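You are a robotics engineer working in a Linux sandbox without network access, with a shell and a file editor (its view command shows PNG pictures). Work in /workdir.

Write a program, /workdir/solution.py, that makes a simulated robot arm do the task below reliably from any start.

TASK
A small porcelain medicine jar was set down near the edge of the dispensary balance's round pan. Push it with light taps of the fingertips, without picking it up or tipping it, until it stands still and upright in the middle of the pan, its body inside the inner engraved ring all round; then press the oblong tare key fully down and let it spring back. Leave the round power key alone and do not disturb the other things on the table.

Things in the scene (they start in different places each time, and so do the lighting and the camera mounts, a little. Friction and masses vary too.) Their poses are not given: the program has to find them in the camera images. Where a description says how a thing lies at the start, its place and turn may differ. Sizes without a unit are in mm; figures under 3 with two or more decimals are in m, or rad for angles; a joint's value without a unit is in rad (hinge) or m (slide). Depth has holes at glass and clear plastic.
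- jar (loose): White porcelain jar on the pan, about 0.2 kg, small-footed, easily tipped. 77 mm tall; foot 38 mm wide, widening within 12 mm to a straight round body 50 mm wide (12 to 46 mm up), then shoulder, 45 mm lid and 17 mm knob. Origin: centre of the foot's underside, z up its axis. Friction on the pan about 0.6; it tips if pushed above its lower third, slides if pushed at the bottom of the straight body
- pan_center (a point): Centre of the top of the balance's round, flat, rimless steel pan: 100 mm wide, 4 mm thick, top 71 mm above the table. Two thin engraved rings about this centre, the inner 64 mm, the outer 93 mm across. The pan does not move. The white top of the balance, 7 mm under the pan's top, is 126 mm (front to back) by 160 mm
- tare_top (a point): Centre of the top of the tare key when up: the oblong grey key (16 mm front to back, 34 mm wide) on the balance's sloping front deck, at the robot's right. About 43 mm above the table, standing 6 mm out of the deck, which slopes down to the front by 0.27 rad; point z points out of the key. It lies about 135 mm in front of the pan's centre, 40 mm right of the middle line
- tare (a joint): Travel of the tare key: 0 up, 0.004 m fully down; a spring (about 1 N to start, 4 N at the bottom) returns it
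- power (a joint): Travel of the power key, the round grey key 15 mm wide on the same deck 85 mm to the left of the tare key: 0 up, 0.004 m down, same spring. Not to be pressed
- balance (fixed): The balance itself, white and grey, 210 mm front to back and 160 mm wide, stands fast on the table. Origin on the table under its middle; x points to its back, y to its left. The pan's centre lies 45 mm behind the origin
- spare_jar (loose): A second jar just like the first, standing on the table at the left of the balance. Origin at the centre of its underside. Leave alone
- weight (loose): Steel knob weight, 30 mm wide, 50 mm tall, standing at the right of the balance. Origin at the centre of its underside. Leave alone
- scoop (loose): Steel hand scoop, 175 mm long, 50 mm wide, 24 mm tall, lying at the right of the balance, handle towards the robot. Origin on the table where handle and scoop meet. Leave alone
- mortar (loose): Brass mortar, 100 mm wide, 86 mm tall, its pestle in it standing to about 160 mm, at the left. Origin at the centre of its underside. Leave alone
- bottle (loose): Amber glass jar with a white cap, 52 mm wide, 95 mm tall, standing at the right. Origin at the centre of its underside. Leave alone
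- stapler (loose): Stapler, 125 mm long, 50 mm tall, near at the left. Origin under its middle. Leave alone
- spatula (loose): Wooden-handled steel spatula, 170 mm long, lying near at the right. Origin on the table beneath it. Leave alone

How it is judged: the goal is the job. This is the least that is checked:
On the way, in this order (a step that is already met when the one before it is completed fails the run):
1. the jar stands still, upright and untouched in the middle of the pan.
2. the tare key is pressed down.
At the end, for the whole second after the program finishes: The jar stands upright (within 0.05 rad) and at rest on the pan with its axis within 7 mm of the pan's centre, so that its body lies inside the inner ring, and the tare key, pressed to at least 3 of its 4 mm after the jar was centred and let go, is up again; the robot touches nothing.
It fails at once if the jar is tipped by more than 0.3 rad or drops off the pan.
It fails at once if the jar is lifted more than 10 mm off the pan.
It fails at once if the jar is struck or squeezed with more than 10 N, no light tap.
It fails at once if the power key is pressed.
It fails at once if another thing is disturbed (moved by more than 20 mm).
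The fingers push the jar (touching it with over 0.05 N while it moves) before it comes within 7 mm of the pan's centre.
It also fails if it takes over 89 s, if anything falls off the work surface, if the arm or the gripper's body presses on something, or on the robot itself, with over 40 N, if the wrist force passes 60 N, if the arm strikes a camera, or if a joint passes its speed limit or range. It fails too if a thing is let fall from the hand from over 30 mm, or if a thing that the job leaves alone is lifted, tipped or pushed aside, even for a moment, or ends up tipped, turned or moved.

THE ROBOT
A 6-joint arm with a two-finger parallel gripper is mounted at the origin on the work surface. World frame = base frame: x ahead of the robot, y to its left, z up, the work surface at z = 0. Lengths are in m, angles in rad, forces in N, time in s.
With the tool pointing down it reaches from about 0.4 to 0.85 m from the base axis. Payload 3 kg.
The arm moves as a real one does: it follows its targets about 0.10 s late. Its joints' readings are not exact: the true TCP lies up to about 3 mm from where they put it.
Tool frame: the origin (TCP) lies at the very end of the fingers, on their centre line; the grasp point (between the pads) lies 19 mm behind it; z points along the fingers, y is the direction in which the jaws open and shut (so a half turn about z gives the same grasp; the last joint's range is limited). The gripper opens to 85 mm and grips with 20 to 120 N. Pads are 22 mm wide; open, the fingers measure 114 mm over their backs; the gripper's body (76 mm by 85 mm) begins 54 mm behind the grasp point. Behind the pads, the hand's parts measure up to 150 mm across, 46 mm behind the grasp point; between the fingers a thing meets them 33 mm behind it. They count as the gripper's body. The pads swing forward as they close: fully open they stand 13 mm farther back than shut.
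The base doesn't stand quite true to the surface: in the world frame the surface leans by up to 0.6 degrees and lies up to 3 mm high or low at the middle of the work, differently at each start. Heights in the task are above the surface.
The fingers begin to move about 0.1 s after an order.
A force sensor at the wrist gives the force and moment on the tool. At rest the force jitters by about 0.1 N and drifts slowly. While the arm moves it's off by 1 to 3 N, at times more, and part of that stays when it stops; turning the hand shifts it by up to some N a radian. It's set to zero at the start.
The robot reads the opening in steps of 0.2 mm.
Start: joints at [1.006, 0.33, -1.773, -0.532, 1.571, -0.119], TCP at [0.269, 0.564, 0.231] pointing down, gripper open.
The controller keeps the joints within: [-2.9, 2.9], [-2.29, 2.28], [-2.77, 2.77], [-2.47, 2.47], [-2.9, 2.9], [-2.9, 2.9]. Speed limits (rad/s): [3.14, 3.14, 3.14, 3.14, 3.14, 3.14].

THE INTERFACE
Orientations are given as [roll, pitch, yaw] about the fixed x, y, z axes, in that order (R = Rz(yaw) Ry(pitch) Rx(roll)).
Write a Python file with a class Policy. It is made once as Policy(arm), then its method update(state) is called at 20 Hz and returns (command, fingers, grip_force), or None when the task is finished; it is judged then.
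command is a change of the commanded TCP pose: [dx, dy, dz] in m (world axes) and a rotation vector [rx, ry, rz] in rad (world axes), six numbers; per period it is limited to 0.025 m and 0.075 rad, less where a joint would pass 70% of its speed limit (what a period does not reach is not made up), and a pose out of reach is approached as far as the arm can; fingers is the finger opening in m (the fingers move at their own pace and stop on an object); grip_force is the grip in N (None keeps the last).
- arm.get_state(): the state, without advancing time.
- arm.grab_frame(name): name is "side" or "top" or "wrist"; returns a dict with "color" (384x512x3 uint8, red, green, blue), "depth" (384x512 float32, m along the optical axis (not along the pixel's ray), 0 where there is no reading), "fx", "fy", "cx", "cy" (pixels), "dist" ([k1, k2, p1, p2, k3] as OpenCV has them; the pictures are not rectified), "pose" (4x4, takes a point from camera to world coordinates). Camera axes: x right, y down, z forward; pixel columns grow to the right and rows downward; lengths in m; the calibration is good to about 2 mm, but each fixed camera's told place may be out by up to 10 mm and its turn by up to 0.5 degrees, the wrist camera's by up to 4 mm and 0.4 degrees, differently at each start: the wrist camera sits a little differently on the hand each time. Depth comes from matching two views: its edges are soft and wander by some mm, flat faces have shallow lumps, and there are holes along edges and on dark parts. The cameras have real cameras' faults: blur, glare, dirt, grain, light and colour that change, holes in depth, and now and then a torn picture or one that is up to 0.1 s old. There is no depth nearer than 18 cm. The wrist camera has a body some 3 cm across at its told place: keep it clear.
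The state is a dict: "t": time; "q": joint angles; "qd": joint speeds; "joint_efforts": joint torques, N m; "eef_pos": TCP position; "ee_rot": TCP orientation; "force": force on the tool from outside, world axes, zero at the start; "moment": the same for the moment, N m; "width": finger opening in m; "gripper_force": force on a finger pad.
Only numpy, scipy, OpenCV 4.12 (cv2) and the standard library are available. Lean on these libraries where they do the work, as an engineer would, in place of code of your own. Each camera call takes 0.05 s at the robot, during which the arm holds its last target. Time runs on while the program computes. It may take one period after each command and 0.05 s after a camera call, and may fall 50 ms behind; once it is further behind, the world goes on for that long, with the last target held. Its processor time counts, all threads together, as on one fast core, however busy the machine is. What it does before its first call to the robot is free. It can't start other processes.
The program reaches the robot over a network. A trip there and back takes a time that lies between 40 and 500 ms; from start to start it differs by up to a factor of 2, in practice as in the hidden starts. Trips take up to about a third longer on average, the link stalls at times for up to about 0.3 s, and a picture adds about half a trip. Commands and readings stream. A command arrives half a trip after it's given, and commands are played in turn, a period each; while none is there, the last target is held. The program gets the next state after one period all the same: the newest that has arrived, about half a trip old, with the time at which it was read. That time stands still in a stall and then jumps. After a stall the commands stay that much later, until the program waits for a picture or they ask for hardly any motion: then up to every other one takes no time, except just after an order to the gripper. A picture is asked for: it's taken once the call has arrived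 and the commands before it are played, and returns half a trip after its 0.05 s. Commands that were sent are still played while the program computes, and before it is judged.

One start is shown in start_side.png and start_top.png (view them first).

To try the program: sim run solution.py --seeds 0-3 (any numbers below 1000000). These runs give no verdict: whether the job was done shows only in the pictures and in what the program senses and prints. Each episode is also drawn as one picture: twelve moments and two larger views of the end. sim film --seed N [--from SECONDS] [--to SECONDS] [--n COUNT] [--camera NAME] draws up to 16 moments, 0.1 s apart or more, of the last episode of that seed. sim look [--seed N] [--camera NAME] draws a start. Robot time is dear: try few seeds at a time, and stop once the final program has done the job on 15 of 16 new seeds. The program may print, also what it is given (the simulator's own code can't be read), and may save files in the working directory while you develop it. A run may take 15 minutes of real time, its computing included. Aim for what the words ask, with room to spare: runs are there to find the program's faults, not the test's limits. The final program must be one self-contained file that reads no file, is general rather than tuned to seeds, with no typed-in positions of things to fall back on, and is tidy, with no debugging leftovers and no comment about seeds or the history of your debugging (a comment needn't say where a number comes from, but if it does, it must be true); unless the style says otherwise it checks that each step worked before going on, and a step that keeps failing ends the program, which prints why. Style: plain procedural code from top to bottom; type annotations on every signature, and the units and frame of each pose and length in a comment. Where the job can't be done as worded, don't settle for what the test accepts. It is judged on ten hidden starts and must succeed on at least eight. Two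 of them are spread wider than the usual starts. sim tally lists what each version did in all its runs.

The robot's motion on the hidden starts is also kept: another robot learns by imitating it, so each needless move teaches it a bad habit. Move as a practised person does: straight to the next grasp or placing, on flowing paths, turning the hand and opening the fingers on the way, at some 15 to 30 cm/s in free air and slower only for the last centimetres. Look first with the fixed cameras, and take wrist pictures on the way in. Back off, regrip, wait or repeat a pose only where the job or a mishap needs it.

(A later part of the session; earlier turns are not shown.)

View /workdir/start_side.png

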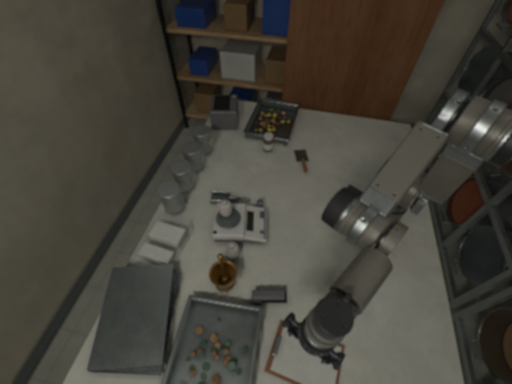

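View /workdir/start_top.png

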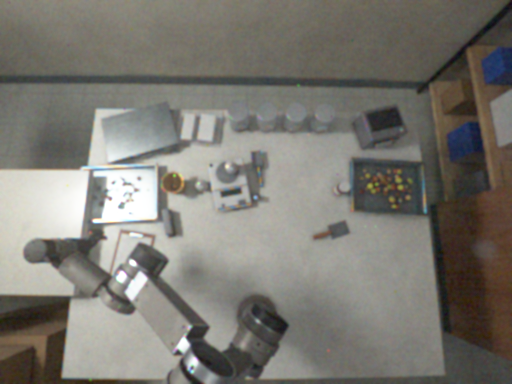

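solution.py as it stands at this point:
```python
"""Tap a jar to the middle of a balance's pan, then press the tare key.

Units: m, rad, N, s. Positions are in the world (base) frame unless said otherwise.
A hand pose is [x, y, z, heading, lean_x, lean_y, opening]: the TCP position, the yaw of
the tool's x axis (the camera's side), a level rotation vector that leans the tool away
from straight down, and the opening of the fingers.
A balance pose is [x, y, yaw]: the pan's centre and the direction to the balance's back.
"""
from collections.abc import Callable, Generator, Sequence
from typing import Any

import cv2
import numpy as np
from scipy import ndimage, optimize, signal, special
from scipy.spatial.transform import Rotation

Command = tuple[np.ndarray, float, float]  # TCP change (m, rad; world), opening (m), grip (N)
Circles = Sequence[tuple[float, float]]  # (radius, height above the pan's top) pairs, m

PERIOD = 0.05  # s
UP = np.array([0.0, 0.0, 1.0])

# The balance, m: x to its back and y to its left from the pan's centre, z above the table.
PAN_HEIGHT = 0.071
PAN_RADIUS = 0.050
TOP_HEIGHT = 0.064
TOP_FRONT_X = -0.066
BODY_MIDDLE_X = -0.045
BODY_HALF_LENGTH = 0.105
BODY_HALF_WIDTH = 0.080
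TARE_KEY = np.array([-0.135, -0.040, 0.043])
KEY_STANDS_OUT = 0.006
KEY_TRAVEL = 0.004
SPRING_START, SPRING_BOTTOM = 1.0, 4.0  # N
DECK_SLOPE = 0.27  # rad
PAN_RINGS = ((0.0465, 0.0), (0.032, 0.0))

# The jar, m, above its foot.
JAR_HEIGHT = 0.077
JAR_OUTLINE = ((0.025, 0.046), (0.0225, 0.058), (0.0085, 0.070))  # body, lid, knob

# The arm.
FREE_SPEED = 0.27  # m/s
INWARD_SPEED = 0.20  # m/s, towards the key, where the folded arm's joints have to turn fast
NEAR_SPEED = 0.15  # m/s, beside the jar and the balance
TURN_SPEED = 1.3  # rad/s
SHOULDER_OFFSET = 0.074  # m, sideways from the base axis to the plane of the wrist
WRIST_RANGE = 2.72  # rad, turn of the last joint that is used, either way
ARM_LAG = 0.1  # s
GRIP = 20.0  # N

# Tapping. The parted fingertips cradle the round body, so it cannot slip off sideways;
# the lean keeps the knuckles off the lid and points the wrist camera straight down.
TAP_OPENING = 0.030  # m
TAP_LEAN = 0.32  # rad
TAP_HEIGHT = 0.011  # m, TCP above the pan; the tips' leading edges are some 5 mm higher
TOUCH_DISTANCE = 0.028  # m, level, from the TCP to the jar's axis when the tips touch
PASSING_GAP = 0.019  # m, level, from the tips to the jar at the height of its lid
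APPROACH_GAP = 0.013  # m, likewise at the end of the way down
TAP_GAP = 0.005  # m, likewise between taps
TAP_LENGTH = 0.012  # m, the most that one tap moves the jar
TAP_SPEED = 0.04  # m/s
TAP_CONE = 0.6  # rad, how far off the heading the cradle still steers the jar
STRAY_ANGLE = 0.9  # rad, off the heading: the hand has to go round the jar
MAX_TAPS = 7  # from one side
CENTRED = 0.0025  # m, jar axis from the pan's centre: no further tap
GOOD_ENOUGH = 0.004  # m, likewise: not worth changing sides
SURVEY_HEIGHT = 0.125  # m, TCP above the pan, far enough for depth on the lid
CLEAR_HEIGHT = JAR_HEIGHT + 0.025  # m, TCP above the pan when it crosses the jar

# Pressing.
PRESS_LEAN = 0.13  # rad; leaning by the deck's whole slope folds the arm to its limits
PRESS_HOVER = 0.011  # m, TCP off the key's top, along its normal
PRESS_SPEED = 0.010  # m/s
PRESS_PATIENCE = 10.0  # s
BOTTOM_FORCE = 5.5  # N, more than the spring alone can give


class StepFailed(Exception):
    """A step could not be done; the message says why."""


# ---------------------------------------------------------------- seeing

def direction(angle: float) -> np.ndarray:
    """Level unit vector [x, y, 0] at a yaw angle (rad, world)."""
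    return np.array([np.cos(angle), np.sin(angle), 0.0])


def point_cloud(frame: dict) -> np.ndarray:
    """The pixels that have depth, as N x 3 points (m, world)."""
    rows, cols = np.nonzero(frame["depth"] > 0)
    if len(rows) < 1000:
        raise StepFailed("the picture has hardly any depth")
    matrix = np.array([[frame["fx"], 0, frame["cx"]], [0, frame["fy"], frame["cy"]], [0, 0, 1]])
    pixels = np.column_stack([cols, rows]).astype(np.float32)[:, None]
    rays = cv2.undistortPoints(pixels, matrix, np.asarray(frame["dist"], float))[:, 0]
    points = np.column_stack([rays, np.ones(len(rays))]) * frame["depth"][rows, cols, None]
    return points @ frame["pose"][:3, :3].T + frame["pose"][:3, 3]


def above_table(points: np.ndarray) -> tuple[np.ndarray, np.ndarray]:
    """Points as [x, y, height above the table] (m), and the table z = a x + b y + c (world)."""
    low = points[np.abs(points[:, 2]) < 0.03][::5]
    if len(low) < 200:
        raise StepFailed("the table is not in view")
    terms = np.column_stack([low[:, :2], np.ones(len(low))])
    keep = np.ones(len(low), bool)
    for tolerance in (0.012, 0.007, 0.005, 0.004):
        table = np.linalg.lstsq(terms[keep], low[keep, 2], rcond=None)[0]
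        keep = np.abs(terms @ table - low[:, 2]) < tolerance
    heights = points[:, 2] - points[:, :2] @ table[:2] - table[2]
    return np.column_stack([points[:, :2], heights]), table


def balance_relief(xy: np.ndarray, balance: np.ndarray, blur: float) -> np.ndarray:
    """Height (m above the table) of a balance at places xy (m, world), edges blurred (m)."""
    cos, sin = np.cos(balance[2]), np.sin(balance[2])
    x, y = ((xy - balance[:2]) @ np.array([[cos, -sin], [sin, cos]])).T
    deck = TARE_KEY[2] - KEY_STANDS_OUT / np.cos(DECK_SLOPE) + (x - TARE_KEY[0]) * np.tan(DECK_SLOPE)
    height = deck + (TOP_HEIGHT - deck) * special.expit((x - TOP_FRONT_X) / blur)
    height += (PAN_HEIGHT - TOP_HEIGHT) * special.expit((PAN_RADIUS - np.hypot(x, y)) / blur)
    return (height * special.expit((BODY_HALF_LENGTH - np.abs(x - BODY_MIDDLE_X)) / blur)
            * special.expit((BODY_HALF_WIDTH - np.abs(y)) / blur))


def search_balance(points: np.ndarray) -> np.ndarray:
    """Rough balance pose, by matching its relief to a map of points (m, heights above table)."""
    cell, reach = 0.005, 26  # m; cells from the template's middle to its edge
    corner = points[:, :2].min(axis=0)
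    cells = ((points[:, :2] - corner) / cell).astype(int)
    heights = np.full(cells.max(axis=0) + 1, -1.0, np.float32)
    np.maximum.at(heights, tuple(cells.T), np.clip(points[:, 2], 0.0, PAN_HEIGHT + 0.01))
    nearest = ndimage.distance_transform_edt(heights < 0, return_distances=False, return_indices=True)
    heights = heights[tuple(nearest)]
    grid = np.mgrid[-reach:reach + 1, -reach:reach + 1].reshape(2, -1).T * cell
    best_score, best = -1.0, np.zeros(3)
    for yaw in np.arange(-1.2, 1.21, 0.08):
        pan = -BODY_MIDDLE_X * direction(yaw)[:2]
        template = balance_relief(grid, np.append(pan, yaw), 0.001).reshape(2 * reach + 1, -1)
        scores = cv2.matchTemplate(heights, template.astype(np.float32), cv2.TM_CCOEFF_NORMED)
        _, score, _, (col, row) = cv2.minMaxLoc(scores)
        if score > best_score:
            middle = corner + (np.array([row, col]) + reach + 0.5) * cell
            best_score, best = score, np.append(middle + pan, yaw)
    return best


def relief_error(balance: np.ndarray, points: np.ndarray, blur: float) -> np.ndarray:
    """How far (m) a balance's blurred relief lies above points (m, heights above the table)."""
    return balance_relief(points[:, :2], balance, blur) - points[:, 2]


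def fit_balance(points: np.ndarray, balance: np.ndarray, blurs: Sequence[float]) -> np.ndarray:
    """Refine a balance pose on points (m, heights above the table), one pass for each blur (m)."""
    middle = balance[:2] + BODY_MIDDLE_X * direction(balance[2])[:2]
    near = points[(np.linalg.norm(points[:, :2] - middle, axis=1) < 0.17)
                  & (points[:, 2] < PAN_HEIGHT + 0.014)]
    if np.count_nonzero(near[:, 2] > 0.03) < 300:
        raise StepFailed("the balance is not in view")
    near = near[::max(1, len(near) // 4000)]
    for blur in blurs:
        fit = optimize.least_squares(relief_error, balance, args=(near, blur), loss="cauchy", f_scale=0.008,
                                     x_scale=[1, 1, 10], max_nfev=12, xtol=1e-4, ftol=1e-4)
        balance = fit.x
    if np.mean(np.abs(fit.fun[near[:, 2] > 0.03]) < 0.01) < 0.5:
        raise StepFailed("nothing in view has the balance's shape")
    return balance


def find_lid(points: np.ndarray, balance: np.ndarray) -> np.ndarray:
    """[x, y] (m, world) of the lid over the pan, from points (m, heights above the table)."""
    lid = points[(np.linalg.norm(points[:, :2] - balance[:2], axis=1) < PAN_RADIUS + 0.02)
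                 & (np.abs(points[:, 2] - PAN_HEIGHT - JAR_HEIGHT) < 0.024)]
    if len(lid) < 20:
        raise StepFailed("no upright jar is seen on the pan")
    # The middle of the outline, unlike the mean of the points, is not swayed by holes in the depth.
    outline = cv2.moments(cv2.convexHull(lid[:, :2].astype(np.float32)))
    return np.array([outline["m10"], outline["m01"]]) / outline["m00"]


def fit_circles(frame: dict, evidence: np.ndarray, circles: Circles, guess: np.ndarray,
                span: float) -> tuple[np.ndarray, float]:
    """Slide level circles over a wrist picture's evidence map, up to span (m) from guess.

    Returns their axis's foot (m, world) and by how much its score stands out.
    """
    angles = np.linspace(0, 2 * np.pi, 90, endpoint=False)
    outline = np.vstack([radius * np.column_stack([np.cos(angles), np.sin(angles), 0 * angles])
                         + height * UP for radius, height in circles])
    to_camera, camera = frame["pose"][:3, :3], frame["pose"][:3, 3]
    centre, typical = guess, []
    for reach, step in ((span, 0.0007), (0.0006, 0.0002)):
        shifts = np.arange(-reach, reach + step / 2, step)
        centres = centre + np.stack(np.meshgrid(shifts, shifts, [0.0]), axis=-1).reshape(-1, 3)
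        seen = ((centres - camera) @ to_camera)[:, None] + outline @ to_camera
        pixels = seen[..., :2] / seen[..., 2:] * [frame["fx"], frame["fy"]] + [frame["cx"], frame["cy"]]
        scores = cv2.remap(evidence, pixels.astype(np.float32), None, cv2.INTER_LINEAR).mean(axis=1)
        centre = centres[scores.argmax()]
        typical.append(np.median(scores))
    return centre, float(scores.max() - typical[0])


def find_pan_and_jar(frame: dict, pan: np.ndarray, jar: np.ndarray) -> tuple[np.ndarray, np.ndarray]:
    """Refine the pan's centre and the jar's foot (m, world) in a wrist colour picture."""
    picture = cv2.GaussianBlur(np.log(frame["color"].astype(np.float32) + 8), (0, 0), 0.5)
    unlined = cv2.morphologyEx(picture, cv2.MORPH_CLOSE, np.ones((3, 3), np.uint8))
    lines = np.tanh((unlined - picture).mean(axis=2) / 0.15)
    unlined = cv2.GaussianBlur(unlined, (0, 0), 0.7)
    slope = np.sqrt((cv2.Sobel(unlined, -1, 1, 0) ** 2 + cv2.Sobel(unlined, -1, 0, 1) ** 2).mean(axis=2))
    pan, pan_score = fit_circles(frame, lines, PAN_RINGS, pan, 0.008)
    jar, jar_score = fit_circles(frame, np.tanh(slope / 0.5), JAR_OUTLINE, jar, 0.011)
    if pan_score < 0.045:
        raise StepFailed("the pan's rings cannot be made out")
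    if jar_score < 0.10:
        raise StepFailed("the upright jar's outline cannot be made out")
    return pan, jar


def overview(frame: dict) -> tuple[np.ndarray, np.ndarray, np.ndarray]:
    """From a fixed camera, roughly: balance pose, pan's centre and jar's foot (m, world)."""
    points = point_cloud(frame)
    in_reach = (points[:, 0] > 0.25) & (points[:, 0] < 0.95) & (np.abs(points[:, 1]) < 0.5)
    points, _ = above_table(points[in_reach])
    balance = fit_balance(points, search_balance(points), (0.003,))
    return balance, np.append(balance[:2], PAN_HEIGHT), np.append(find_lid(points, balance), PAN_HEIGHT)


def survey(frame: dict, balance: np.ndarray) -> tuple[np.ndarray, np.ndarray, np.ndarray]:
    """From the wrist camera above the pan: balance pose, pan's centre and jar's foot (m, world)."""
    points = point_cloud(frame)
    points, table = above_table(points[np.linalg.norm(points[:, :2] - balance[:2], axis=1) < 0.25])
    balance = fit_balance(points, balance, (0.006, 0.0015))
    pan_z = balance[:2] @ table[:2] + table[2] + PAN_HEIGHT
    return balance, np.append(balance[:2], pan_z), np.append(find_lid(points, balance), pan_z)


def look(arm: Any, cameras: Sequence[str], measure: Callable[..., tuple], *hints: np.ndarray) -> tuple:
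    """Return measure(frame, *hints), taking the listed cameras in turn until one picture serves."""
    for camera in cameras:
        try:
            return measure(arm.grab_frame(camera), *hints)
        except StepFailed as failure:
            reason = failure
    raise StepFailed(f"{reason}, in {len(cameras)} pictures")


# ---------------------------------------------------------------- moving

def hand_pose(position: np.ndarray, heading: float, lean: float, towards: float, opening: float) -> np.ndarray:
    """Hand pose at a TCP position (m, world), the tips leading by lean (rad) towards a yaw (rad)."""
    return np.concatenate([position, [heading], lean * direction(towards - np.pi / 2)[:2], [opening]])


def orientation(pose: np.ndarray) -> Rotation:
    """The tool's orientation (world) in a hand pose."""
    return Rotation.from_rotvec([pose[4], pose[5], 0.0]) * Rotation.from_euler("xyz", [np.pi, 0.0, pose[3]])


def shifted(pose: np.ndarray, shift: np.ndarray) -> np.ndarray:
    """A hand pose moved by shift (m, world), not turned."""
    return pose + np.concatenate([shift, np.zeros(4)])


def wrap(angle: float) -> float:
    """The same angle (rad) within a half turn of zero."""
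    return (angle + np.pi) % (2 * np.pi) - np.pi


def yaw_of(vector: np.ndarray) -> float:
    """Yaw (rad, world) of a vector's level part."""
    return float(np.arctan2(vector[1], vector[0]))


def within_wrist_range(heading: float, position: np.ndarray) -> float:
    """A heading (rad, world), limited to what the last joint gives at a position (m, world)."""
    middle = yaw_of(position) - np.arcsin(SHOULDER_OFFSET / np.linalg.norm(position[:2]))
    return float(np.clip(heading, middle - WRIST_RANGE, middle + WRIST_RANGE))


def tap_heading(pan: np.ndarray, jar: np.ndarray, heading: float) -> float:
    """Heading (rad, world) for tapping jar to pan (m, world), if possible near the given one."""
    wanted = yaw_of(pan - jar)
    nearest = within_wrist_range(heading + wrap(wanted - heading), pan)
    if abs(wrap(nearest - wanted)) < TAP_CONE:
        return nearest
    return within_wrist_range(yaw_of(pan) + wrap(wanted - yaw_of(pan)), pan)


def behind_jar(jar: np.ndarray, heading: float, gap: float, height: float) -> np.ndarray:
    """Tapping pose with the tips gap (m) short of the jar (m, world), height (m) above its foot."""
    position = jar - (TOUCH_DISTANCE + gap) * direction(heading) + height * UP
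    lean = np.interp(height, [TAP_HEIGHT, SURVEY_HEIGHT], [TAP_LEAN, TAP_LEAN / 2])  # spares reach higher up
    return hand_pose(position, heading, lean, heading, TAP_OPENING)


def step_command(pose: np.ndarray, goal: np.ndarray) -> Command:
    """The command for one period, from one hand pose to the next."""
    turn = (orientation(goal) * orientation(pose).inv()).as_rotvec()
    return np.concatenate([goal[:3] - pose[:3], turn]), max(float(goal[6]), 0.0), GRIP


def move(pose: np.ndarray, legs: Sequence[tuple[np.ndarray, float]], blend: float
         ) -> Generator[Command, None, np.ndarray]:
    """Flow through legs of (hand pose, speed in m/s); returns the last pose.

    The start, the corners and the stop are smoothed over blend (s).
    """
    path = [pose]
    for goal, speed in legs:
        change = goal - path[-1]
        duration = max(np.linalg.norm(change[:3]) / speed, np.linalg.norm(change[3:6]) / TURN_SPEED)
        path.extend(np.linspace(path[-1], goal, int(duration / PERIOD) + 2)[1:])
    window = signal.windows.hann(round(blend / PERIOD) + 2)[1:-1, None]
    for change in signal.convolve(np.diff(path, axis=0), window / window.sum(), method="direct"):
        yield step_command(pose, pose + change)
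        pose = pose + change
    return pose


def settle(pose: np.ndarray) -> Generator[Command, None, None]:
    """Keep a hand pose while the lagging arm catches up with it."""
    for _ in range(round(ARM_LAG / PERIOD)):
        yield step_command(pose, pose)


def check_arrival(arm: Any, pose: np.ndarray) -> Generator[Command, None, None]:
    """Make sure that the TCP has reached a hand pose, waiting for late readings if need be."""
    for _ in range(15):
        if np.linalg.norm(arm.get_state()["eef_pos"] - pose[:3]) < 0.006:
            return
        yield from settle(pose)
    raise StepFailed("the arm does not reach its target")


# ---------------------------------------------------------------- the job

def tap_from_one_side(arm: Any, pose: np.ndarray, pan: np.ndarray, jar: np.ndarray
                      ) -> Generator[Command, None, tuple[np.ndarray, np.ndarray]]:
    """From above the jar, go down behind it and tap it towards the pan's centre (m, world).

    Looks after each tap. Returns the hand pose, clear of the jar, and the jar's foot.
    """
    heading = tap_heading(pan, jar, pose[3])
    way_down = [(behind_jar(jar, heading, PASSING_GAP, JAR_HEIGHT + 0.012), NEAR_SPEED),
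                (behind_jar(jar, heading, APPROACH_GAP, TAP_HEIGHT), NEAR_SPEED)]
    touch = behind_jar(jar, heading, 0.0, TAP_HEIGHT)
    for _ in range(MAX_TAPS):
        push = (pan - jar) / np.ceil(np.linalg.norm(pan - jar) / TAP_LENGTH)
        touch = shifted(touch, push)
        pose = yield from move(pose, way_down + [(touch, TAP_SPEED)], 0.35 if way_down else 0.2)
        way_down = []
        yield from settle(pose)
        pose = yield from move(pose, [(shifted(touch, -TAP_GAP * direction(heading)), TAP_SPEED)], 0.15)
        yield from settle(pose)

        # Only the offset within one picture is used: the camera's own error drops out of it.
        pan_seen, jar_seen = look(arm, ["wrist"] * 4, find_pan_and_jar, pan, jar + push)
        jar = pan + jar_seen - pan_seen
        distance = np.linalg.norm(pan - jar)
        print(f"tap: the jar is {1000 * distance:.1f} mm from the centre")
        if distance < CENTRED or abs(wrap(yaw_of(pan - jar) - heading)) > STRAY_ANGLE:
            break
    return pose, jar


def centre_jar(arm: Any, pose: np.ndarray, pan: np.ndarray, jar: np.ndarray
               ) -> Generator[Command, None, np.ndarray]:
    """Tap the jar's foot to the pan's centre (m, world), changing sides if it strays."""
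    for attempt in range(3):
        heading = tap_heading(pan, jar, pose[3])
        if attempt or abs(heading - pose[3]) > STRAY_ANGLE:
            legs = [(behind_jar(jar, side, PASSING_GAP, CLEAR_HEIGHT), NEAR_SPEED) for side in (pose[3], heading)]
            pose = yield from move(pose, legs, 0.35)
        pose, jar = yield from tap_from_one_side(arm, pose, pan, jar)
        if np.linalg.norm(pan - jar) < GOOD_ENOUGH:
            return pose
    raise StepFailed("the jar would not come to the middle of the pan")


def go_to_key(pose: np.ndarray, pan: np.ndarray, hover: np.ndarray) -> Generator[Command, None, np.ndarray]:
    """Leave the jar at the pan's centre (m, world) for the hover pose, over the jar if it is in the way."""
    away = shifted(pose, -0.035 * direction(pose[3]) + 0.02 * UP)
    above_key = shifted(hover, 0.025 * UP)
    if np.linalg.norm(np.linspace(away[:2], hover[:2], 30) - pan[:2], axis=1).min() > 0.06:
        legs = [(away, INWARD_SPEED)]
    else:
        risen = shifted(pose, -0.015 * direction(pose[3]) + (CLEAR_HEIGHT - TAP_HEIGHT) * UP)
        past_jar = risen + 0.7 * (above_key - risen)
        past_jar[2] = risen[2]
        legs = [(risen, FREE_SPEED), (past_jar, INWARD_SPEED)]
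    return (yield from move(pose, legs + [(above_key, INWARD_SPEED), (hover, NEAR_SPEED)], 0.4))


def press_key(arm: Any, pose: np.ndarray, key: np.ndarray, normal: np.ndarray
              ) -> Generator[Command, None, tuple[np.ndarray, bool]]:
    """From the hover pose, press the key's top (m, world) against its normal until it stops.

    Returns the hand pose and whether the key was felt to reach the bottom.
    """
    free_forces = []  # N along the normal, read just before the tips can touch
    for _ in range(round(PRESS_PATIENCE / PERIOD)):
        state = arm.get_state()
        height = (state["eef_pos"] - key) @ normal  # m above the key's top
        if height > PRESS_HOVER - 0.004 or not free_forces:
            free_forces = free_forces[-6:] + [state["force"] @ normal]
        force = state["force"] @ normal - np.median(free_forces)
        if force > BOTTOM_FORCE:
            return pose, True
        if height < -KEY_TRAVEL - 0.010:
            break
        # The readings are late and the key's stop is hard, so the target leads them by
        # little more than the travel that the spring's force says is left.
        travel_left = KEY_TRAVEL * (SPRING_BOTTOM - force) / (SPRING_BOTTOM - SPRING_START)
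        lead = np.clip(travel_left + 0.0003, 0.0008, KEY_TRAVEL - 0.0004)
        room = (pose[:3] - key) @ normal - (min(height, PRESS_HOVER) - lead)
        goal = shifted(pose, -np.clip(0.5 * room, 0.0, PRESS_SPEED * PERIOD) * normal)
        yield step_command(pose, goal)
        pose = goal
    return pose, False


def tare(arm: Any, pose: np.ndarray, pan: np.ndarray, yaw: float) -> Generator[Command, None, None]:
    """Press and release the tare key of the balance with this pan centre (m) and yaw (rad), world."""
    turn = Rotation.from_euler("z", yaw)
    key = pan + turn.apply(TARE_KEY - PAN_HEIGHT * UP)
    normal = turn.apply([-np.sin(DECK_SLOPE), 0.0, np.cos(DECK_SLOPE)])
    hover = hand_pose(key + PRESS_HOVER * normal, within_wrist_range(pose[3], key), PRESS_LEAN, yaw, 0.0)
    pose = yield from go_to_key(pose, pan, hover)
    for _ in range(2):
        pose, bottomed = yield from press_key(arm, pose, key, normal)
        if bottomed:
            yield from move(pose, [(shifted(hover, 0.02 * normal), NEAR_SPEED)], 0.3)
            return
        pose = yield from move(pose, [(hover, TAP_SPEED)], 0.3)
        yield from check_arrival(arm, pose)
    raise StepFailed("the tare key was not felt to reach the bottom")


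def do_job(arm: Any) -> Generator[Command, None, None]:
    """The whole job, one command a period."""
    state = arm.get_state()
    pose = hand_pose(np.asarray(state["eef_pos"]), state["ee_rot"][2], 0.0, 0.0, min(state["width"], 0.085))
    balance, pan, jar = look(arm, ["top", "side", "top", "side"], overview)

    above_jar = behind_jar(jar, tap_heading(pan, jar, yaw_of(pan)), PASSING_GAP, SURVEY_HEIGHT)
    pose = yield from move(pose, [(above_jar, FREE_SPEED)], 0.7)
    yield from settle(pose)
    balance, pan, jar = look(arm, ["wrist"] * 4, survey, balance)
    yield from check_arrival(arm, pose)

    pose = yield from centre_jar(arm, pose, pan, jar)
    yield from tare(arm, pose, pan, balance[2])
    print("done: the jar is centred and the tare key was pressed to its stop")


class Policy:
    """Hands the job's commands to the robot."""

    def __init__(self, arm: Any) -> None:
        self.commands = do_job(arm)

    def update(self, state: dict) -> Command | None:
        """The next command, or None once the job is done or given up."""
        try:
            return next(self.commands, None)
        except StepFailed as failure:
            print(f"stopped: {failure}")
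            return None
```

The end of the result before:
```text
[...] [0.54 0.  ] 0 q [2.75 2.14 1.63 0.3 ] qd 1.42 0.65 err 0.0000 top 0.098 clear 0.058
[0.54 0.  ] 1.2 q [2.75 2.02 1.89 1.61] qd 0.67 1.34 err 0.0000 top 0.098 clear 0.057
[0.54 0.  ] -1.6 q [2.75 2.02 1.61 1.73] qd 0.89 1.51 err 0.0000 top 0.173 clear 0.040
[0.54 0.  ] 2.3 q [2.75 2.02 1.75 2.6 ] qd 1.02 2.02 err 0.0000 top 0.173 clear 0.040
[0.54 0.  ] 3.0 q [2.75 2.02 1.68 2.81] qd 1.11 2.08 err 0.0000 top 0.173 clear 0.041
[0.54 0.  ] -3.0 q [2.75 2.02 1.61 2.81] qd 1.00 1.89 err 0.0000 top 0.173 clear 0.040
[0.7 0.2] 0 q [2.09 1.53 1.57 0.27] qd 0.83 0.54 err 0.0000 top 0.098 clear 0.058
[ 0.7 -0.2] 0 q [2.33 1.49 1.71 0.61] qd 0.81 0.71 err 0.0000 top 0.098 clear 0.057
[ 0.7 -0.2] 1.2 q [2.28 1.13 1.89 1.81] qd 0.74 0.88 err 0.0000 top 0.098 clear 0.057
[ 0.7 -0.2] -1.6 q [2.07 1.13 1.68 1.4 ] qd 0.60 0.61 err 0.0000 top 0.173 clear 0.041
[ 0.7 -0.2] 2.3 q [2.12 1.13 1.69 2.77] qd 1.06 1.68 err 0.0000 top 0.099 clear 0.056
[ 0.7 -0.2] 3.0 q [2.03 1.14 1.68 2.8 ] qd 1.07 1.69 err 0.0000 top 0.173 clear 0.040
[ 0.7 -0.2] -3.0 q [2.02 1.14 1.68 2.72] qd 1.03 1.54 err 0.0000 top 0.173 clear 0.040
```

```bash
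cd /workdir; python - <<'E'
s=open('solution.py').read()
a='''    touch = behind_jar(jar, heading, 0.0, TAP_HEIGHT)
'''
assert a in s
s=s.replace(a,'''    # Where the tips meet the jar is known to a few mm only, so a lone first tap is aimed short.
    touch = behind_jar(jar, heading, TAP_GAP if np.linalg.norm(pan - jar) < TAP_LENGTH else 0.0, TAP_HEIGHT)
''')
open('solution.py','w').write(s)
E
cat solution.py wrap.py > dev.py; cat >> dev.py <<'E'
_t=tap_from_one_side; _n=[0]; _f=find_pan_and_jar
def tap_from_one_side(arm,pose,pan,jar):
    global find_pan_and_jar
    _n[0]+=1
    if _n[0]>1: return (yield from _t(arm,pose,pan,jar))
    e=0.007*direction(yaw_of(pan-jar)+0.5)
    def bad(fr,p,j):
        a,b=_f(fr,p-e,j); return a+e,b
    find_pan_and_jar=bad
    r=yield from _t(arm,pose,pan+e,jar)
    find_pan_and_jar=_f
    return r
E
sim run dev.py --seeds 11; python - <<'E'
import pickle,glob,numpy as np
for fn in sorted(glob.glob('old/r_*')+glob.glob('data/r_*')):
    L=pickle.load(open(fn,'rb')); z=L['fits'][0][3][2]; T=[x[2]['t'] for x in L['frames']]
    F=np.array([s['force'] for s,_ in L['tr'] if T[1]<s['t']<T[-1] and s['eef_pos'][2]<z+.016])
    print(fn,'tap force swing %.1f N'%np.linalg.norm(F-np.median(F,0),axis=1).max())
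E
```

```bash
cd /workdir; cat solution.py; awk 'length>115' solution.py
```

```text
seed 11: ran (26.68 s, 0.11 s of it while the program computed)
  peaks (forces smoothed over 0.04 s; joint_speed as a share of its limit): {'wrist_N': 9.33, 'joint_speed': 0.43}
  printed:
    tap: the jar is 22.6 mm from the centre
    tap: the jar is 11.5 mm from the centre
    tap: the jar is 0.7 mm from the centre
    tap: the jar is 1.5 mm from the centre
    press: 3.7s contact h 2.8 last h -1.4 cmd -2.3 F 6.0 True
    done: the jar is centred and the tare key was pressed to its stop
    data/r_650_390.pkl scores [0.37, 0.41, 0.34, 0.4, 0.25, 0.33, 0.27, 0.36]
    off [[-16.3, -2.6], [-5.5, 0.2], [4.8, 5.6], [1.1, 1.0]]
    qmax [1.01 0.77 2.33 1.53 1.8  2.17]
seed 11 drawn, picture: /workdir/pics/film_26_11.png
1 run
data/r_650_390.pkl tap force swing 2.0 N
old/r_563_617.pkl tap force swing 2.1 N
old/r_583_513.pkl tap force swing 1.3 N
old/r_586_533.pkl tap force swing 1.1 N
old/r_602_414.pkl tap force swing 1.2 N
old/r_606_672.pkl tap force swing 1.9 N
old/r_617_572.pkl tap force swing 1.4 N
old/r_627_417.pkl tap force swing 1.7 N
old/r_630_406.pkl tap force swing 1.8 N
old/r_653_487.pkl tap force swing 1.5 N
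old/r_666_352.pkl tap force swing 1.7 N
old/r_672_485.pkl tap force swing 1.0 N
```

```text
"""Tap a jar to the middle of a balance's pan, then press the tare key.

Units: m, rad, N, s. Positions are in the world (base) frame unless said otherwise.
A hand pose is [x, y, z, heading, lean_x, lean_y, opening]: the TCP position, the yaw of
the tool's x axis (the camera's side), a level rotation vector that leans the tool away
from straight down, and the opening of the fingers.
A balance pose is [x, y, yaw]: the pan's centre and the direction to the balance's back.
"""
from collections.abc import Callable, Generator, Sequence
from typing import Any

import cv2
import numpy as np
from scipy import ndimage, optimize, signal, special
from scipy.spatial.transform import Rotation

Command = tuple[np.ndarray, float, float]  # TCP change (m, rad; world), opening (m), grip (N)
Circles = Sequence[tuple[float, float]]  # (radius, height above the pan's top) pairs, m

PERIOD = 0.05  # s
UP = np.array([0.0, 0.0, 1.0])

# The balance, m: x to its back and y to its left from the pan's centre, z above the table.
PAN_HEIGHT = 0.071
PAN_RADIUS = 0.050
TOP_HEIGHT = 0.064
TOP_FRONT_X = -0.066
BODY_MIDDLE_X = -0.045
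BODY_HALF_LENGTH = 0.105
BODY_HALF_WIDTH = 0.080
TARE_KEY = np.array([-0.135, -0.040, 0.043])
KEY_STANDS_OUT = 0.006
KEY_TRAVEL = 0.004
SPRING_START, SPRING_BOTTOM = 1.0, 4.0  # N
DECK_SLOPE = 0.27  # rad
PAN_RINGS = ((0.0465, 0.0), (0.032, 0.0))

# The jar, m, above its foot.
JAR_HEIGHT = 0.077
JAR_OUTLINE = ((0.025, 0.046), (0.0225, 0.058), (0.0085, 0.070))  # body, lid, knob

# The arm.
FREE_SPEED = 0.27  # m/s
INWARD_SPEED = 0.20  # m/s, towards the key, where the folded arm's joints have to turn fast
NEAR_SPEED = 0.15  # m/s, beside the jar and the balance
TURN_SPEED = 1.3  # rad/s
SHOULDER_OFFSET = 0.074  # m, sideways from the base axis to the plane of the wrist
WRIST_RANGE = 2.72  # rad, turn of the last joint that is used, either way
ARM_LAG = 0.1  # s
GRIP = 20.0  # N

# Tapping. The parted fingertips cradle the round body, so it cannot slip off sideways;
# the lean keeps the knuckles off the lid and points the wrist camera straight down.
TAP_OPENING = 0.030  # m
TAP_LEAN = 0.32  # rad
TAP_HEIGHT = 0.011  # m, TCP above the pan; the tips' leading edges are some 5 mm higher
TOUCH_DISTANCE = 0.028  # m, level, from the TCP to the jar's axis when the tips touch
PASSING_GAP = 0.019  # m, level, from the tips to the jar at the height of its lid
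APPROACH_GAP = 0.013  # m, likewise at the end of the way down
TAP_GAP = 0.005  # m, likewise between taps
TAP_LENGTH = 0.012  # m, the most that one tap moves the jar
TAP_SPEED = 0.04  # m/s
TAP_CONE = 0.6  # rad, how far off the heading the cradle still steers the jar
STRAY_ANGLE = 0.9  # rad, off the heading: the hand has to go round the jar
MAX_TAPS = 7  # from one side
CENTRED = 0.0025  # m, jar axis from the pan's centre: no further tap
GOOD_ENOUGH = 0.004  # m, likewise: not worth changing sides
SURVEY_HEIGHT = 0.125  # m, TCP above the pan, far enough for depth on the lid
CLEAR_HEIGHT = JAR_HEIGHT + 0.025  # m, TCP above the pan when it crosses the jar

# Pressing.
PRESS_LEAN = 0.13  # rad; leaning by the deck's whole slope folds the arm to its limits
PRESS_HOVER = 0.011  # m, TCP off the key's top, along its normal
PRESS_SPEED = 0.010  # m/s
PRESS_PATIENCE = 10.0  # s
BOTTOM_FORCE = 5.5  # N, more than the spring alone can give


class StepFailed(Exception):
    """A step could not be done; the message says why."""


# ---------------------------------------------------------------- seeing

def direction(angle: float) -> np.ndarray:
    """Level unit vector [x, y, 0] at a yaw angle (rad, world)."""
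    return np.array([np.cos(angle), np.sin(angle), 0.0])


def point_cloud(frame: dict) -> np.ndarray:
    """The pixels that have depth, as N x 3 points (m, world)."""
    rows, cols = np.nonzero(frame["depth"] > 0)
    if len(rows) < 1000:
        raise StepFailed("the picture has hardly any depth")
    matrix = np.array([[frame["fx"], 0, frame["cx"]], [0, frame["fy"], frame["cy"]], [0, 0, 1]])
    pixels = np.column_stack([cols, rows]).astype(np.float32)[:, None]
    rays = cv2.undistortPoints(pixels, matrix, np.asarray(frame["dist"], float))[:, 0]
    points = np.column_stack([rays, np.ones(len(rays))]) * frame["depth"][rows, cols, None]
    return points @ frame["pose"][:3, :3].T + frame["pose"][:3, 3]


def above_table(points: np.ndarray) -> tuple[np.ndarray, np.ndarray]:
    """Points as [x, y, height above the table] (m), and the table z = a x + b y + c (world)."""
    low = points[np.abs(points[:, 2]) < 0.03][::5]
    if len(low) < 200:
        raise StepFailed("the table is not in view")
    terms = np.column_stack([low[:, :2], np.ones(len(low))])
    keep = np.ones(len(low), bool)
    for tolerance in (0.012, 0.007, 0.005, 0.004):
        table = np.linalg.lstsq(terms[keep], low[keep, 2], rcond=None)[0]
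        keep = np.abs(terms @ table - low[:, 2]) < tolerance
    heights = points[:, 2] - points[:, :2] @ table[:2] - table[2]
    return np.column_stack([points[:, :2], heights]), table


def balance_relief(xy: np.ndarray, balance: np.ndarray, blur: float) -> np.ndarray:
    """Height (m above the table) of a balance at places xy (m, world), edges blurred (m)."""
    cos, sin = np.cos(balance[2]), np.sin(balance[2])
    x, y = ((xy - balance[:2]) @ np.array([[cos, -sin], [sin, cos]])).T
    deck = TARE_KEY[2] - KEY_STANDS_OUT / np.cos(DECK_SLOPE) + (x - TARE_KEY[0]) * np.tan(DECK_SLOPE)
    height = deck + (TOP_HEIGHT - deck) * special.expit((x - TOP_FRONT_X) / blur)
    height += (PAN_HEIGHT - TOP_HEIGHT) * special.expit((PAN_RADIUS - np.hypot(x, y)) / blur)
    return (height * special.expit((BODY_HALF_LENGTH - np.abs(x - BODY_MIDDLE_X)) / blur)
            * special.expit((BODY_HALF_WIDTH - np.abs(y)) / blur))


def search_balance(points: np.ndarray) -> np.ndarray:
    """Rough balance pose, by matching its relief to a map of points (m, heights above table)."""
    cell, reach = 0.005, 26  # m; cells from the template's middle to its edge
    corner = points[:, :2].min(axis=0)
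    cells = ((points[:, :2] - corner) / cell).astype(int)
    heights = np.full(cells.max(axis=0) + 1, -1.0, np.float32)
    np.maximum.at(heights, tuple(cells.T), np.clip(points[:, 2], 0.0, PAN_HEIGHT + 0.01))
    nearest = ndimage.distance_transform_edt(heights < 0, return_distances=False, return_indices=True)
    heights = heights[tuple(nearest)]
    grid = np.mgrid[-reach:reach + 1, -reach:reach + 1].reshape(2, -1).T * cell
    best_score, best = -1.0, np.zeros(3)
    for yaw in np.arange(-1.2, 1.21, 0.08):
        pan = -BODY_MIDDLE_X * direction(yaw)[:2]
        template = balance_relief(grid, np.append(pan, yaw), 0.001).reshape(2 * reach + 1, -1)
        scores = cv2.matchTemplate(heights, template.astype(np.float32), cv2.TM_CCOEFF_NORMED)
        _, score, _, (col, row) = cv2.minMaxLoc(scores)
        if score > best_score:
            middle = corner + (np.array([row, col]) + reach + 0.5) * cell
            best_score, best = score, np.append(middle + pan, yaw)
    return best


def relief_error(balance: np.ndarray, points: np.ndarray, blur: float) -> np.ndarray:
    """How far (m) a balance's blurred relief lies above points (m, heights above the table)."""
    return balance_relief(points[:, :2], balance, blur) - points[:, 2]


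def fit_balance(points: np.ndarray, balance: np.ndarray, blurs: Sequence[float]) -> np.ndarray:
    """Refine a balance pose on points (m, heights above the table), one pass for each blur (m)."""
    middle = balance[:2] + BODY_MIDDLE_X * direction(balance[2])[:2]
    near = points[(np.linalg.norm(points[:, :2] - middle, axis=1) < 0.17)
                  & (points[:, 2] < PAN_HEIGHT + 0.014)]
    if np.count_nonzero(near[:, 2] > 0.03) < 300:
        raise StepFailed("the balance is not in view")
    near = near[::max(1, len(near) // 4000)]
    for blur in blurs:
        fit = optimize.least_squares(relief_error, balance, args=(near, blur), loss="cauchy", f_scale=0.008,
                                     x_scale=[1, 1, 10], max_nfev=12, xtol=1e-4, ftol=1e-4)
        balance = fit.x
    if np.mean(np.abs(fit.fun[near[:, 2] > 0.03]) < 0.01) < 0.5:
        raise StepFailed("nothing in view has the balance's shape")
    return balance


def find_lid(points: np.ndarray, balance: np.ndarray) -> np.ndarray:
    """[x, y] (m, world) of the lid over the pan, from points (m, heights above the table)."""
    lid = points[(np.linalg.norm(points[:, :2] - balance[:2], axis=1) < PAN_RADIUS + 0.02)
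                 & (np.abs(points[:, 2] - PAN_HEIGHT - JAR_HEIGHT) < 0.024)]
    if len(lid) < 20:
        raise StepFailed("no upright jar is seen on the pan")
    # The middle of the outline, unlike the mean of the points, is not swayed by holes in the depth.
    outline = cv2.moments(cv2.convexHull(lid[:, :2].astype(np.float32)))
    return np.array([outline["m10"], outline["m01"]]) / outline["m00"]


def fit_circles(frame: dict, evidence: np.ndarray, circles: Circles, guess: np.ndarray,
                span: float) -> tuple[np.ndarray, float]:
    """Slide level circles over a wrist picture's evidence map, up to span (m) from guess.

    Returns their axis's foot (m, world) and by how much its score stands out.
    """
    angles = np.linspace(0, 2 * np.pi, 90, endpoint=False)
    outline = np.vstack([radius * np.column_stack([np.cos(angles), np.sin(angles), 0 * angles])
                         + height * UP for radius, height in circles])
    to_camera, camera = frame["pose"][:3, :3], frame["pose"][:3, 3]
    centre, typical = guess, []
    for reach, step in ((span, 0.0007), (0.0006, 0.0002)):
        shifts = np.arange(-reach, reach + step / 2, step)
        centres = centre + np.stack(np.meshgrid(shifts, shifts, [0.0]), axis=-1).reshape(-1, 3)
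        seen = ((centres - camera) @ to_camera)[:, None] + outline @ to_camera
        pixels = seen[..., :2] / seen[..., 2:] * [frame["fx"], frame["fy"]] + [frame["cx"], frame["cy"]]
        scores = cv2.remap(evidence, pixels.astype(np.float32), None, cv2.INTER_LINEAR).mean(axis=1)
        centre = centres[scores.argmax()]
        typical.append(np.median(scores))
    return centre, float(scores.max() - typical[0])


def find_pan_and_jar(frame: dict, pan: np.ndarray, jar: np.ndarray) -> tuple[np.ndarray, np.ndarray]:
    """Refine the pan's centre and the jar's foot (m, world) in a wrist colour picture."""
    picture = cv2.GaussianBlur(np.log(frame["color"].astype(np.float32) + 8), (0, 0), 0.5)
    unlined = cv2.morphologyEx(picture, cv2.MORPH_CLOSE, np.ones((3, 3), np.uint8))
    lines = np.tanh((unlined - picture).mean(axis=2) / 0.15)
    unlined = cv2.GaussianBlur(unlined, (0, 0), 0.7)
    slope = np.sqrt((cv2.Sobel(unlined, -1, 1, 0) ** 2 + cv2.Sobel(unlined, -1, 0, 1) ** 2).mean(axis=2))
    pan, pan_score = fit_circles(frame, lines, PAN_RINGS, pan, 0.008)
    jar, jar_score = fit_circles(frame, np.tanh(slope / 0.5), JAR_OUTLINE, jar, 0.011)
    if pan_score < 0.045:
        raise StepFailed("the pan's rings cannot be made out")
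    if jar_score < 0.10:
        raise StepFailed("the upright jar's outline cannot be made out")
    return pan, jar


def overview(frame: dict) -> tuple[np.ndarray, np.ndarray, np.ndarray]:
    """From a fixed camera, roughly: balance pose, pan's centre and jar's foot (m, world)."""
    points = point_cloud(frame)
    in_reach = (points[:, 0] > 0.25) & (points[:, 0] < 0.95) & (np.abs(points[:, 1]) < 0.5)
    points, _ = above_table(points[in_reach])
    balance = fit_balance(points, search_balance(points), (0.003,))
    return balance, np.append(balance[:2], PAN_HEIGHT), np.append(find_lid(points, balance), PAN_HEIGHT)


def survey(frame: dict, balance: np.ndarray) -> tuple[np.ndarray, np.ndarray, np.ndarray]:
    """From the wrist camera above the pan: balance pose, pan's centre and jar's foot (m, world)."""
    points = point_cloud(frame)
    points, table = above_table(points[np.linalg.norm(points[:, :2] - balance[:2], axis=1) < 0.25])
    balance = fit_balance(points, balance, (0.006, 0.0015))
    pan_z = balance[:2] @ table[:2] + table[2] + PAN_HEIGHT
    return balance, np.append(balance[:2], pan_z), np.append(find_lid(points, balance), pan_z)


def look(arm: Any, cameras: Sequence[str], measure: Callable[..., tuple], *hints: np.ndarray) -> tuple:
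    """Return measure(frame, *hints), taking the listed cameras in turn until one picture serves."""
    for camera in cameras:
        try:
            return measure(arm.grab_frame(camera), *hints)
        except StepFailed as failure:
            reason = failure
    raise StepFailed(f"{reason}, in {len(cameras)} pictures")


# ---------------------------------------------------------------- moving

def hand_pose(position: np.ndarray, heading: float, lean: float, towards: float, opening: float) -> np.ndarray:
    """Hand pose at a TCP position (m, world), the tips leading by lean (rad) towards a yaw (rad)."""
    return np.concatenate([position, [heading], lean * direction(towards - np.pi / 2)[:2], [opening]])


def orientation(pose: np.ndarray) -> Rotation:
    """The tool's orientation (world) in a hand pose."""
    return Rotation.from_rotvec([pose[4], pose[5], 0.0]) * Rotation.from_euler("xyz", [np.pi, 0.0, pose[3]])


def shifted(pose: np.ndarray, shift: np.ndarray) -> np.ndarray:
    """A hand pose moved by shift (m, world), not turned."""
    return pose + np.concatenate([shift, np.zeros(4)])


def wrap(angle: float) -> float:
    """The same angle (rad) within a half turn of zero."""
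    return (angle + np.pi) % (2 * np.pi) - np.pi


def yaw_of(vector: np.ndarray) -> float:
    """Yaw (rad, world) of a vector's level part."""
    return float(np.arctan2(vector[1], vector[0]))


def within_wrist_range(heading: float, position: np.ndarray) -> float:
    """A heading (rad, world), limited to what the last joint gives at a position (m, world)."""
    middle = yaw_of(position) - np.arcsin(SHOULDER_OFFSET / np.linalg.norm(position[:2]))
    return float(np.clip(heading, middle - WRIST_RANGE, middle + WRIST_RANGE))


def tap_heading(pan: np.ndarray, jar: np.ndarray, heading: float) -> float:
    """Heading (rad, world) for tapping jar to pan (m, world), if possible near the given one."""
    wanted = yaw_of(pan - jar)
    nearest = within_wrist_range(heading + wrap(wanted - heading), pan)
    if abs(wrap(nearest - wanted)) < TAP_CONE:
        return nearest
    return within_wrist_range(yaw_of(pan) + wrap(wanted - yaw_of(pan)), pan)


def behind_jar(jar: np.ndarray, heading: float, gap: float, height: float) -> np.ndarray:
    """Tapping pose with the tips gap (m) short of the jar (m, world), height (m) above its foot."""
    position = jar - (TOUCH_DISTANCE + gap) * direction(heading) + height * UP
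    lean = np.interp(height, [TAP_HEIGHT, SURVEY_HEIGHT], [TAP_LEAN, TAP_LEAN / 2])  # spares reach higher up
    return hand_pose(position, heading, lean, heading, TAP_OPENING)


def step_command(pose: np.ndarray, goal: np.ndarray) -> Command:
    """The command for one period, from one hand pose to the next."""
    turn = (orientation(goal) * orientation(pose).inv()).as_rotvec()
    return np.concatenate([goal[:3] - pose[:3], turn]), max(float(goal[6]), 0.0), GRIP


def move(pose: np.ndarray, legs: Sequence[tuple[np.ndarray, float]], blend: float
         ) -> Generator[Command, None, np.ndarray]:
    """Flow through legs of (hand pose, speed in m/s); returns the last pose.

    The start, the corners and the stop are smoothed over blend (s).
    """
    path = [pose]
    for goal, speed in legs:
        change = goal - path[-1]
        duration = max(np.linalg.norm(change[:3]) / speed, np.linalg.norm(change[3:6]) / TURN_SPEED)
        path.extend(np.linspace(path[-1], goal, int(duration / PERIOD) + 2)[1:])
    window = signal.windows.hann(round(blend / PERIOD) + 2)[1:-1, None]
    for change in signal.convolve(np.diff(path, axis=0), window / window.sum(), method="direct"):
        yield step_command(pose, pose + change)
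        pose = pose + change
    return pose


def settle(pose: np.ndarray) -> Generator[Command, None, None]:
    """Keep a hand pose while the lagging arm catches up with it."""
    for _ in range(round(ARM_LAG / PERIOD)):
        yield step_command(pose, pose)


def check_arrival(arm: Any, pose: np.ndarray) -> Generator[Command, None, None]:
    """Make sure that the TCP has reached a hand pose, waiting for late readings if need be."""
    for _ in range(15):
        if np.linalg.norm(arm.get_state()["eef_pos"] - pose[:3]) < 0.006:
            return
        yield from settle(pose)
    raise StepFailed("the arm does not reach its target")


# ---------------------------------------------------------------- the job

def tap_from_one_side(arm: Any, pose: np.ndarray, pan: np.ndarray, jar: np.ndarray
                      ) -> Generator[Command, None, tuple[np.ndarray, np.ndarray]]:
    """From above the jar, go down behind it and tap it towards the pan's centre (m, world).

    Looks after each tap. Returns the hand pose, clear of the jar, and the jar's foot.
    """
    heading = tap_heading(pan, jar, pose[3])
    way_down = [(behind_jar(jar, heading, PASSING_GAP, JAR_HEIGHT + 0.012), NEAR_SPEED),
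                (behind_jar(jar, heading, APPROACH_GAP, TAP_HEIGHT), NEAR_SPEED)]
    # Where the tips meet the jar is known to a few mm only, so a lone first tap is aimed short.
    touch = behind_jar(jar, heading, TAP_GAP if np.linalg.norm(pan - jar) < TAP_LENGTH else 0.0, TAP_HEIGHT)
    for _ in range(MAX_TAPS):
        push = (pan - jar) / np.ceil(np.linalg.norm(pan - jar) / TAP_LENGTH)
        touch = shifted(touch, push)
        pose = yield from move(pose, way_down + [(touch, TAP_SPEED)], 0.35 if way_down else 0.2)
        way_down = []
        yield from settle(pose)
        pose = yield from move(pose, [(shifted(touch, -TAP_GAP * direction(heading)), TAP_SPEED)], 0.15)
        yield from settle(pose)

        # Only the offset within one picture is used: the camera's own error drops out of it.
        pan_seen, jar_seen = look(arm, ["wrist"] * 4, find_pan_and_jar, pan, jar + push)
        jar = pan + jar_seen - pan_seen
        distance = np.linalg.norm(pan - jar)
        print(f"tap: the jar is {1000 * distance:.1f} mm from the centre")
        if distance < CENTRED or abs(wrap(yaw_of(pan - jar) - heading)) > STRAY_ANGLE:
            break
    return pose, jar


def centre_jar(arm: Any, pose: np.ndarray, pan: np.ndarray, jar: np.ndarray
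               ) -> Generator[Command, None, np.ndarray]:
    """Tap the jar's foot to the pan's centre (m, world), changing sides if it strays."""
    for attempt in range(3):
        heading = tap_heading(pan, jar, pose[3])
        if attempt or abs(heading - pose[3]) > STRAY_ANGLE:
            legs = [(behind_jar(jar, side, PASSING_GAP, CLEAR_HEIGHT), NEAR_SPEED) for side in (pose[3], heading)]
            pose = yield from move(pose, legs, 0.35)
        pose, jar = yield from tap_from_one_side(arm, pose, pan, jar)
        if np.linalg.norm(pan - jar) < GOOD_ENOUGH:
            return pose
    raise StepFailed("the jar would not come to the middle of the pan")


def go_to_key(pose: np.ndarray, pan: np.ndarray, hover: np.ndarray) -> Generator[Command, None, np.ndarray]:
    """Leave the jar at the pan's centre (m, world) for the hover pose, over the jar if it is in the way."""
    away = shifted(pose, -0.035 * direction(pose[3]) + 0.02 * UP)
    above_key = shifted(hover, 0.025 * UP)
    if np.linalg.norm(np.linspace(away[:2], hover[:2], 30) - pan[:2], axis=1).min() > 0.06:
        legs = [(away, INWARD_SPEED)]
    else:
        risen = shifted(pose, -0.015 * direction(pose[3]) + (CLEAR_HEIGHT - TAP_HEIGHT) * UP)
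        past_jar = risen + 0.7 * (above_key - risen)
        past_jar[2] = risen[2]
        legs = [(risen, FREE_SPEED), (past_jar, INWARD_SPEED)]
    return (yield from move(pose, legs + [(above_key, INWARD_SPEED), (hover, NEAR_SPEED)], 0.4))


def press_key(arm: Any, pose: np.ndarray, key: np.ndarray, normal: np.ndarray
              ) -> Generator[Command, None, tuple[np.ndarray, bool]]:
    """From the hover pose, press the key's top (m, world) against its normal until it stops.

    Returns the hand pose and whether the key was felt to reach the bottom.
    """
    free_forces = []  # N along the normal, read just before the tips can touch
    for _ in range(round(PRESS_PATIENCE / PERIOD)):
        state = arm.get_state()
        height = (state["eef_pos"] - key) @ normal  # m above the key's top
        if height > PRESS_HOVER - 0.004 or not free_forces:
            free_forces = free_forces[-6:] + [state["force"] @ normal]
        force = state["force"] @ normal - np.median(free_forces)
        if force > BOTTOM_FORCE:
            return pose, True
        if height < -KEY_TRAVEL - 0.010:
            break
        # The readings are late and the key's stop is hard, so the target leads them by
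        # little more than the travel that the spring's force says is left.
        travel_left = KEY_TRAVEL * (SPRING_BOTTOM - force) / (SPRING_BOTTOM - SPRING_START)
        lead = np.clip(travel_left + 0.0003, 0.0008, KEY_TRAVEL - 0.0004)
        room = (pose[:3] - key) @ normal - (min(height, PRESS_HOVER) - lead)
        goal = shifted(pose, -np.clip(0.5 * room, 0.0, PRESS_SPEED * PERIOD) * normal)
        yield step_command(pose, goal)
        pose = goal
    return pose, False


def tare(arm: Any, pose: np.ndarray, pan: np.ndarray, yaw: float) -> Generator[Command, None, None]:
    """Press and release the tare key of the balance with this pan centre (m) and yaw (rad), world."""
    turn = Rotation.from_euler("z", yaw)
    key = pan + turn.apply(TARE_KEY - PAN_HEIGHT * UP)
    normal = turn.apply([-np.sin(DECK_SLOPE), 0.0, np.cos(DECK_SLOPE)])
    hover = hand_pose(key + PRESS_HOVER * normal, within_wrist_range(pose[3], key), PRESS_LEAN, yaw, 0.0)
    pose = yield from go_to_key(pose, pan, hover)
    for _ in range(2):
        pose, bottomed = yield from press_key(arm, pose, key, normal)
        if bottomed:
            yield from move(pose, [(shifted(hover, 0.02 * normal), NEAR_SPEED)], 0.3)
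            return
        pose = yield from move(pose, [(hover, TAP_SPEED)], 0.3)
        yield from check_arrival(arm, pose)
    raise StepFailed("the tare key was not felt to reach the bottom")


def do_job(arm: Any) -> Generator[Command, None, None]:
    """The whole job, one command a period."""
    state = arm.get_state()
    pose = hand_pose(np.asarray(state["eef_pos"]), state["ee_rot"][2], 0.0, 0.0, min(state["width"], 0.085))
    balance, pan, jar = look(arm, ["top", "side", "top", "side"], overview)

    above_jar = behind_jar(jar, tap_heading(pan, jar, yaw_of(pan)), PASSING_GAP, SURVEY_HEIGHT)
    pose = yield from move(pose, [(above_jar, FREE_SPEED)], 0.7)
    yield from settle(pose)
    balance, pan, jar = look(arm, ["wrist"] * 4, survey, balance)
    yield from check_arrival(arm, pose)

    pose = yield from centre_jar(arm, pose, pan, jar)
    yield from tare(arm, pose, pan, balance[2])
    print("done: the jar is centred and the tare key was pressed to its stop")


class Policy:
    """Hands the job's commands to the robot."""

    def __init__(self, arm: Any) -> None:
        self.commands = do_job(arm)

    def update(self, state: dict) -> Command | None:
        """The next command, or None once the job is done or given up."""
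        try:
            return next(self.commands, None)
        except StepFailed as failure:
            print(f"stopped: {failure}")
            return None
```

```bash
cd /workdir; python - <<'E'
s=open('solution.py').read()
def rep(a,b):
    global s
    assert s.count(a)==1,a
    s=s.replace(a,b)
rep("whether the key was felt to reach the bottom.\n","whether the key was felt to give way and reach the bottom.\n")
rep('''before the tips can touch
''','''before the tips can touch
    unloaded_height = PRESS_HOVER  # m above the key's top, where the spring was last not felt
''')
rep('''        if force > BOTTOM_FORCE:
            return pose, True
''','''        if force < SPRING_START:
            unloaded_height = height
        if force > BOTTOM_FORCE:
            return pose, unloaded_height - height > KEY_TRAVEL / 2
''')
rep("was not felt to reach the bottom\")","was not felt to give way and reach the bottom\")")
rep("are some 5 mm higher","are about 4 mm higher")
rep("# m, the most that one tap moves the jar","# m, the most that one tap is meant to move the jar")
rep("SPRING_BOTTOM = 1.0, 4.0  # N","SPRING_BOTTOM = 1.0, 4.0  # N, of the key")
open('solution.py','w').write(s)
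E
sim run solution.py --seeds 100-107
```

```text
seed 100: ran (17.42 s)
  peaks (forces smoothed over 0.04 s; joint_speed as a share of its limit): {'wrist_N': 10.84, 'joint_speed': 0.2}
  printed:
    tap: the jar is 20.1 mm from the centre
    tap: the jar is 10.8 mm from the centre
    tap: the jar is 0.2 mm from the centre
    done: the jar is centred and the tare key was pressed to its stop
seed 101: ran (19.21 s)
  peaks (forces smoothed over 0.04 s; joint_speed as a share of its limit): {'wrist_N': 7.44, 'joint_speed': 0.44}
  printed:
    tap: the jar is 19.3 mm from the centre
    tap: the jar is 10.6 mm from the centre
    tap: the jar is 0.4 mm from the centre
    done: the jar is centred and the tare key was pressed to its stop
seed 102: ran (17.02 s)
  peaks (forces smoothed over 0.04 s; joint_speed as a share of its limit): {'wrist_N': 12.33, 'joint_speed': 0.38}
  printed:
    tap: the jar is 15.4 mm from the centre
    tap: the jar is 8.2 mm from the centre
    tap: the jar is 0.7 mm from the centre
    done: the jar is centred and the tare key was pressed to its stop
seed 103: ran (18.21 s)
  peaks (forces smoothed over 0.04 s; joint_speed as a share of its limit): {'wrist_N': 7.56, 'joint_speed': 0.29}
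  printed:
    tap: the jar is 19.5 mm from the centre
    tap: the jar is 10.1 mm from the centre
    tap: the jar is 0.2 mm from the centre
    done: the jar is centred and the tare key was pressed to its stop
seed 104: ran (18.72 s)
  peaks (forces smoothed over 0.04 s; joint_speed as a share of its limit): {'wrist_N': 9.08, 'joint_speed': 0.49}
  printed:
    tap: the jar is 18.2 mm from the centre
    tap: the jar is 9.8 mm from the centre
    tap: the jar is 1.0 mm from the centre
    done: the jar is centred and the tare key was pressed to its stop
seed 105: ran (26.7 s)
  peaks (forces smoothed over 0.04 s; joint_speed as a share of its limit): {'wrist_N': 6.88, 'joint_speed': 0.5}
  printed:
    tap: the jar is 17.9 mm from the centre
    tap: the jar is 9.3 mm from the centre
    tap: the jar is 4.7 mm from the centre
    tap: the jar is 3.1 mm from the centre
    done: the jar is centred and the tare key was pressed to its stop
seed 106: ran (20.2 s)
  peaks (forces smoothed over 0.04 s; joint_speed as a share of its limit): {'wrist_N': 7.54, 'joint_speed': 0.44}
  printed:
    tap: the jar is 14.5 mm from the centre
    tap: the jar is 9.1 mm from the centre
    tap: the jar is 2.3 mm from the centre
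    done: the jar is centred and the tare key was pressed to its stop
seed 107: ran (17.22 s)
  peaks (forces smoothed over 0.04 s; joint_speed as a share of its limit): {'wrist_N': 9.22, 'joint_speed': 0.3}
  printed:
    tap: the jar is 17.2 mm from the centre
    tap: the jar is 9.5 mm from the centre
    tap: the jar is 0.3 mm from the centre
    done: the jar is centred and the tare key was pressed to its stop
seed 100 drawn, picture: /workdir/pics/film_34_100.png
seed 101 drawn, picture: /workdir/pics/film_34_101.png
seed 102 drawn, picture: /workdir/pics/film_34_102.png
seed 103 drawn, picture: /workdir/pics/film_34_103.png
seed 104 drawn, picture: /workdir/pics/film_34_104.png
seed 105 drawn, picture: /workdir/pics/film_34_105.png
seed 106 drawn, picture: /workdir/pics/film_34_106.png
seed 107 drawn, picture: /workdir/pics/film_34_107.png
8 run
```

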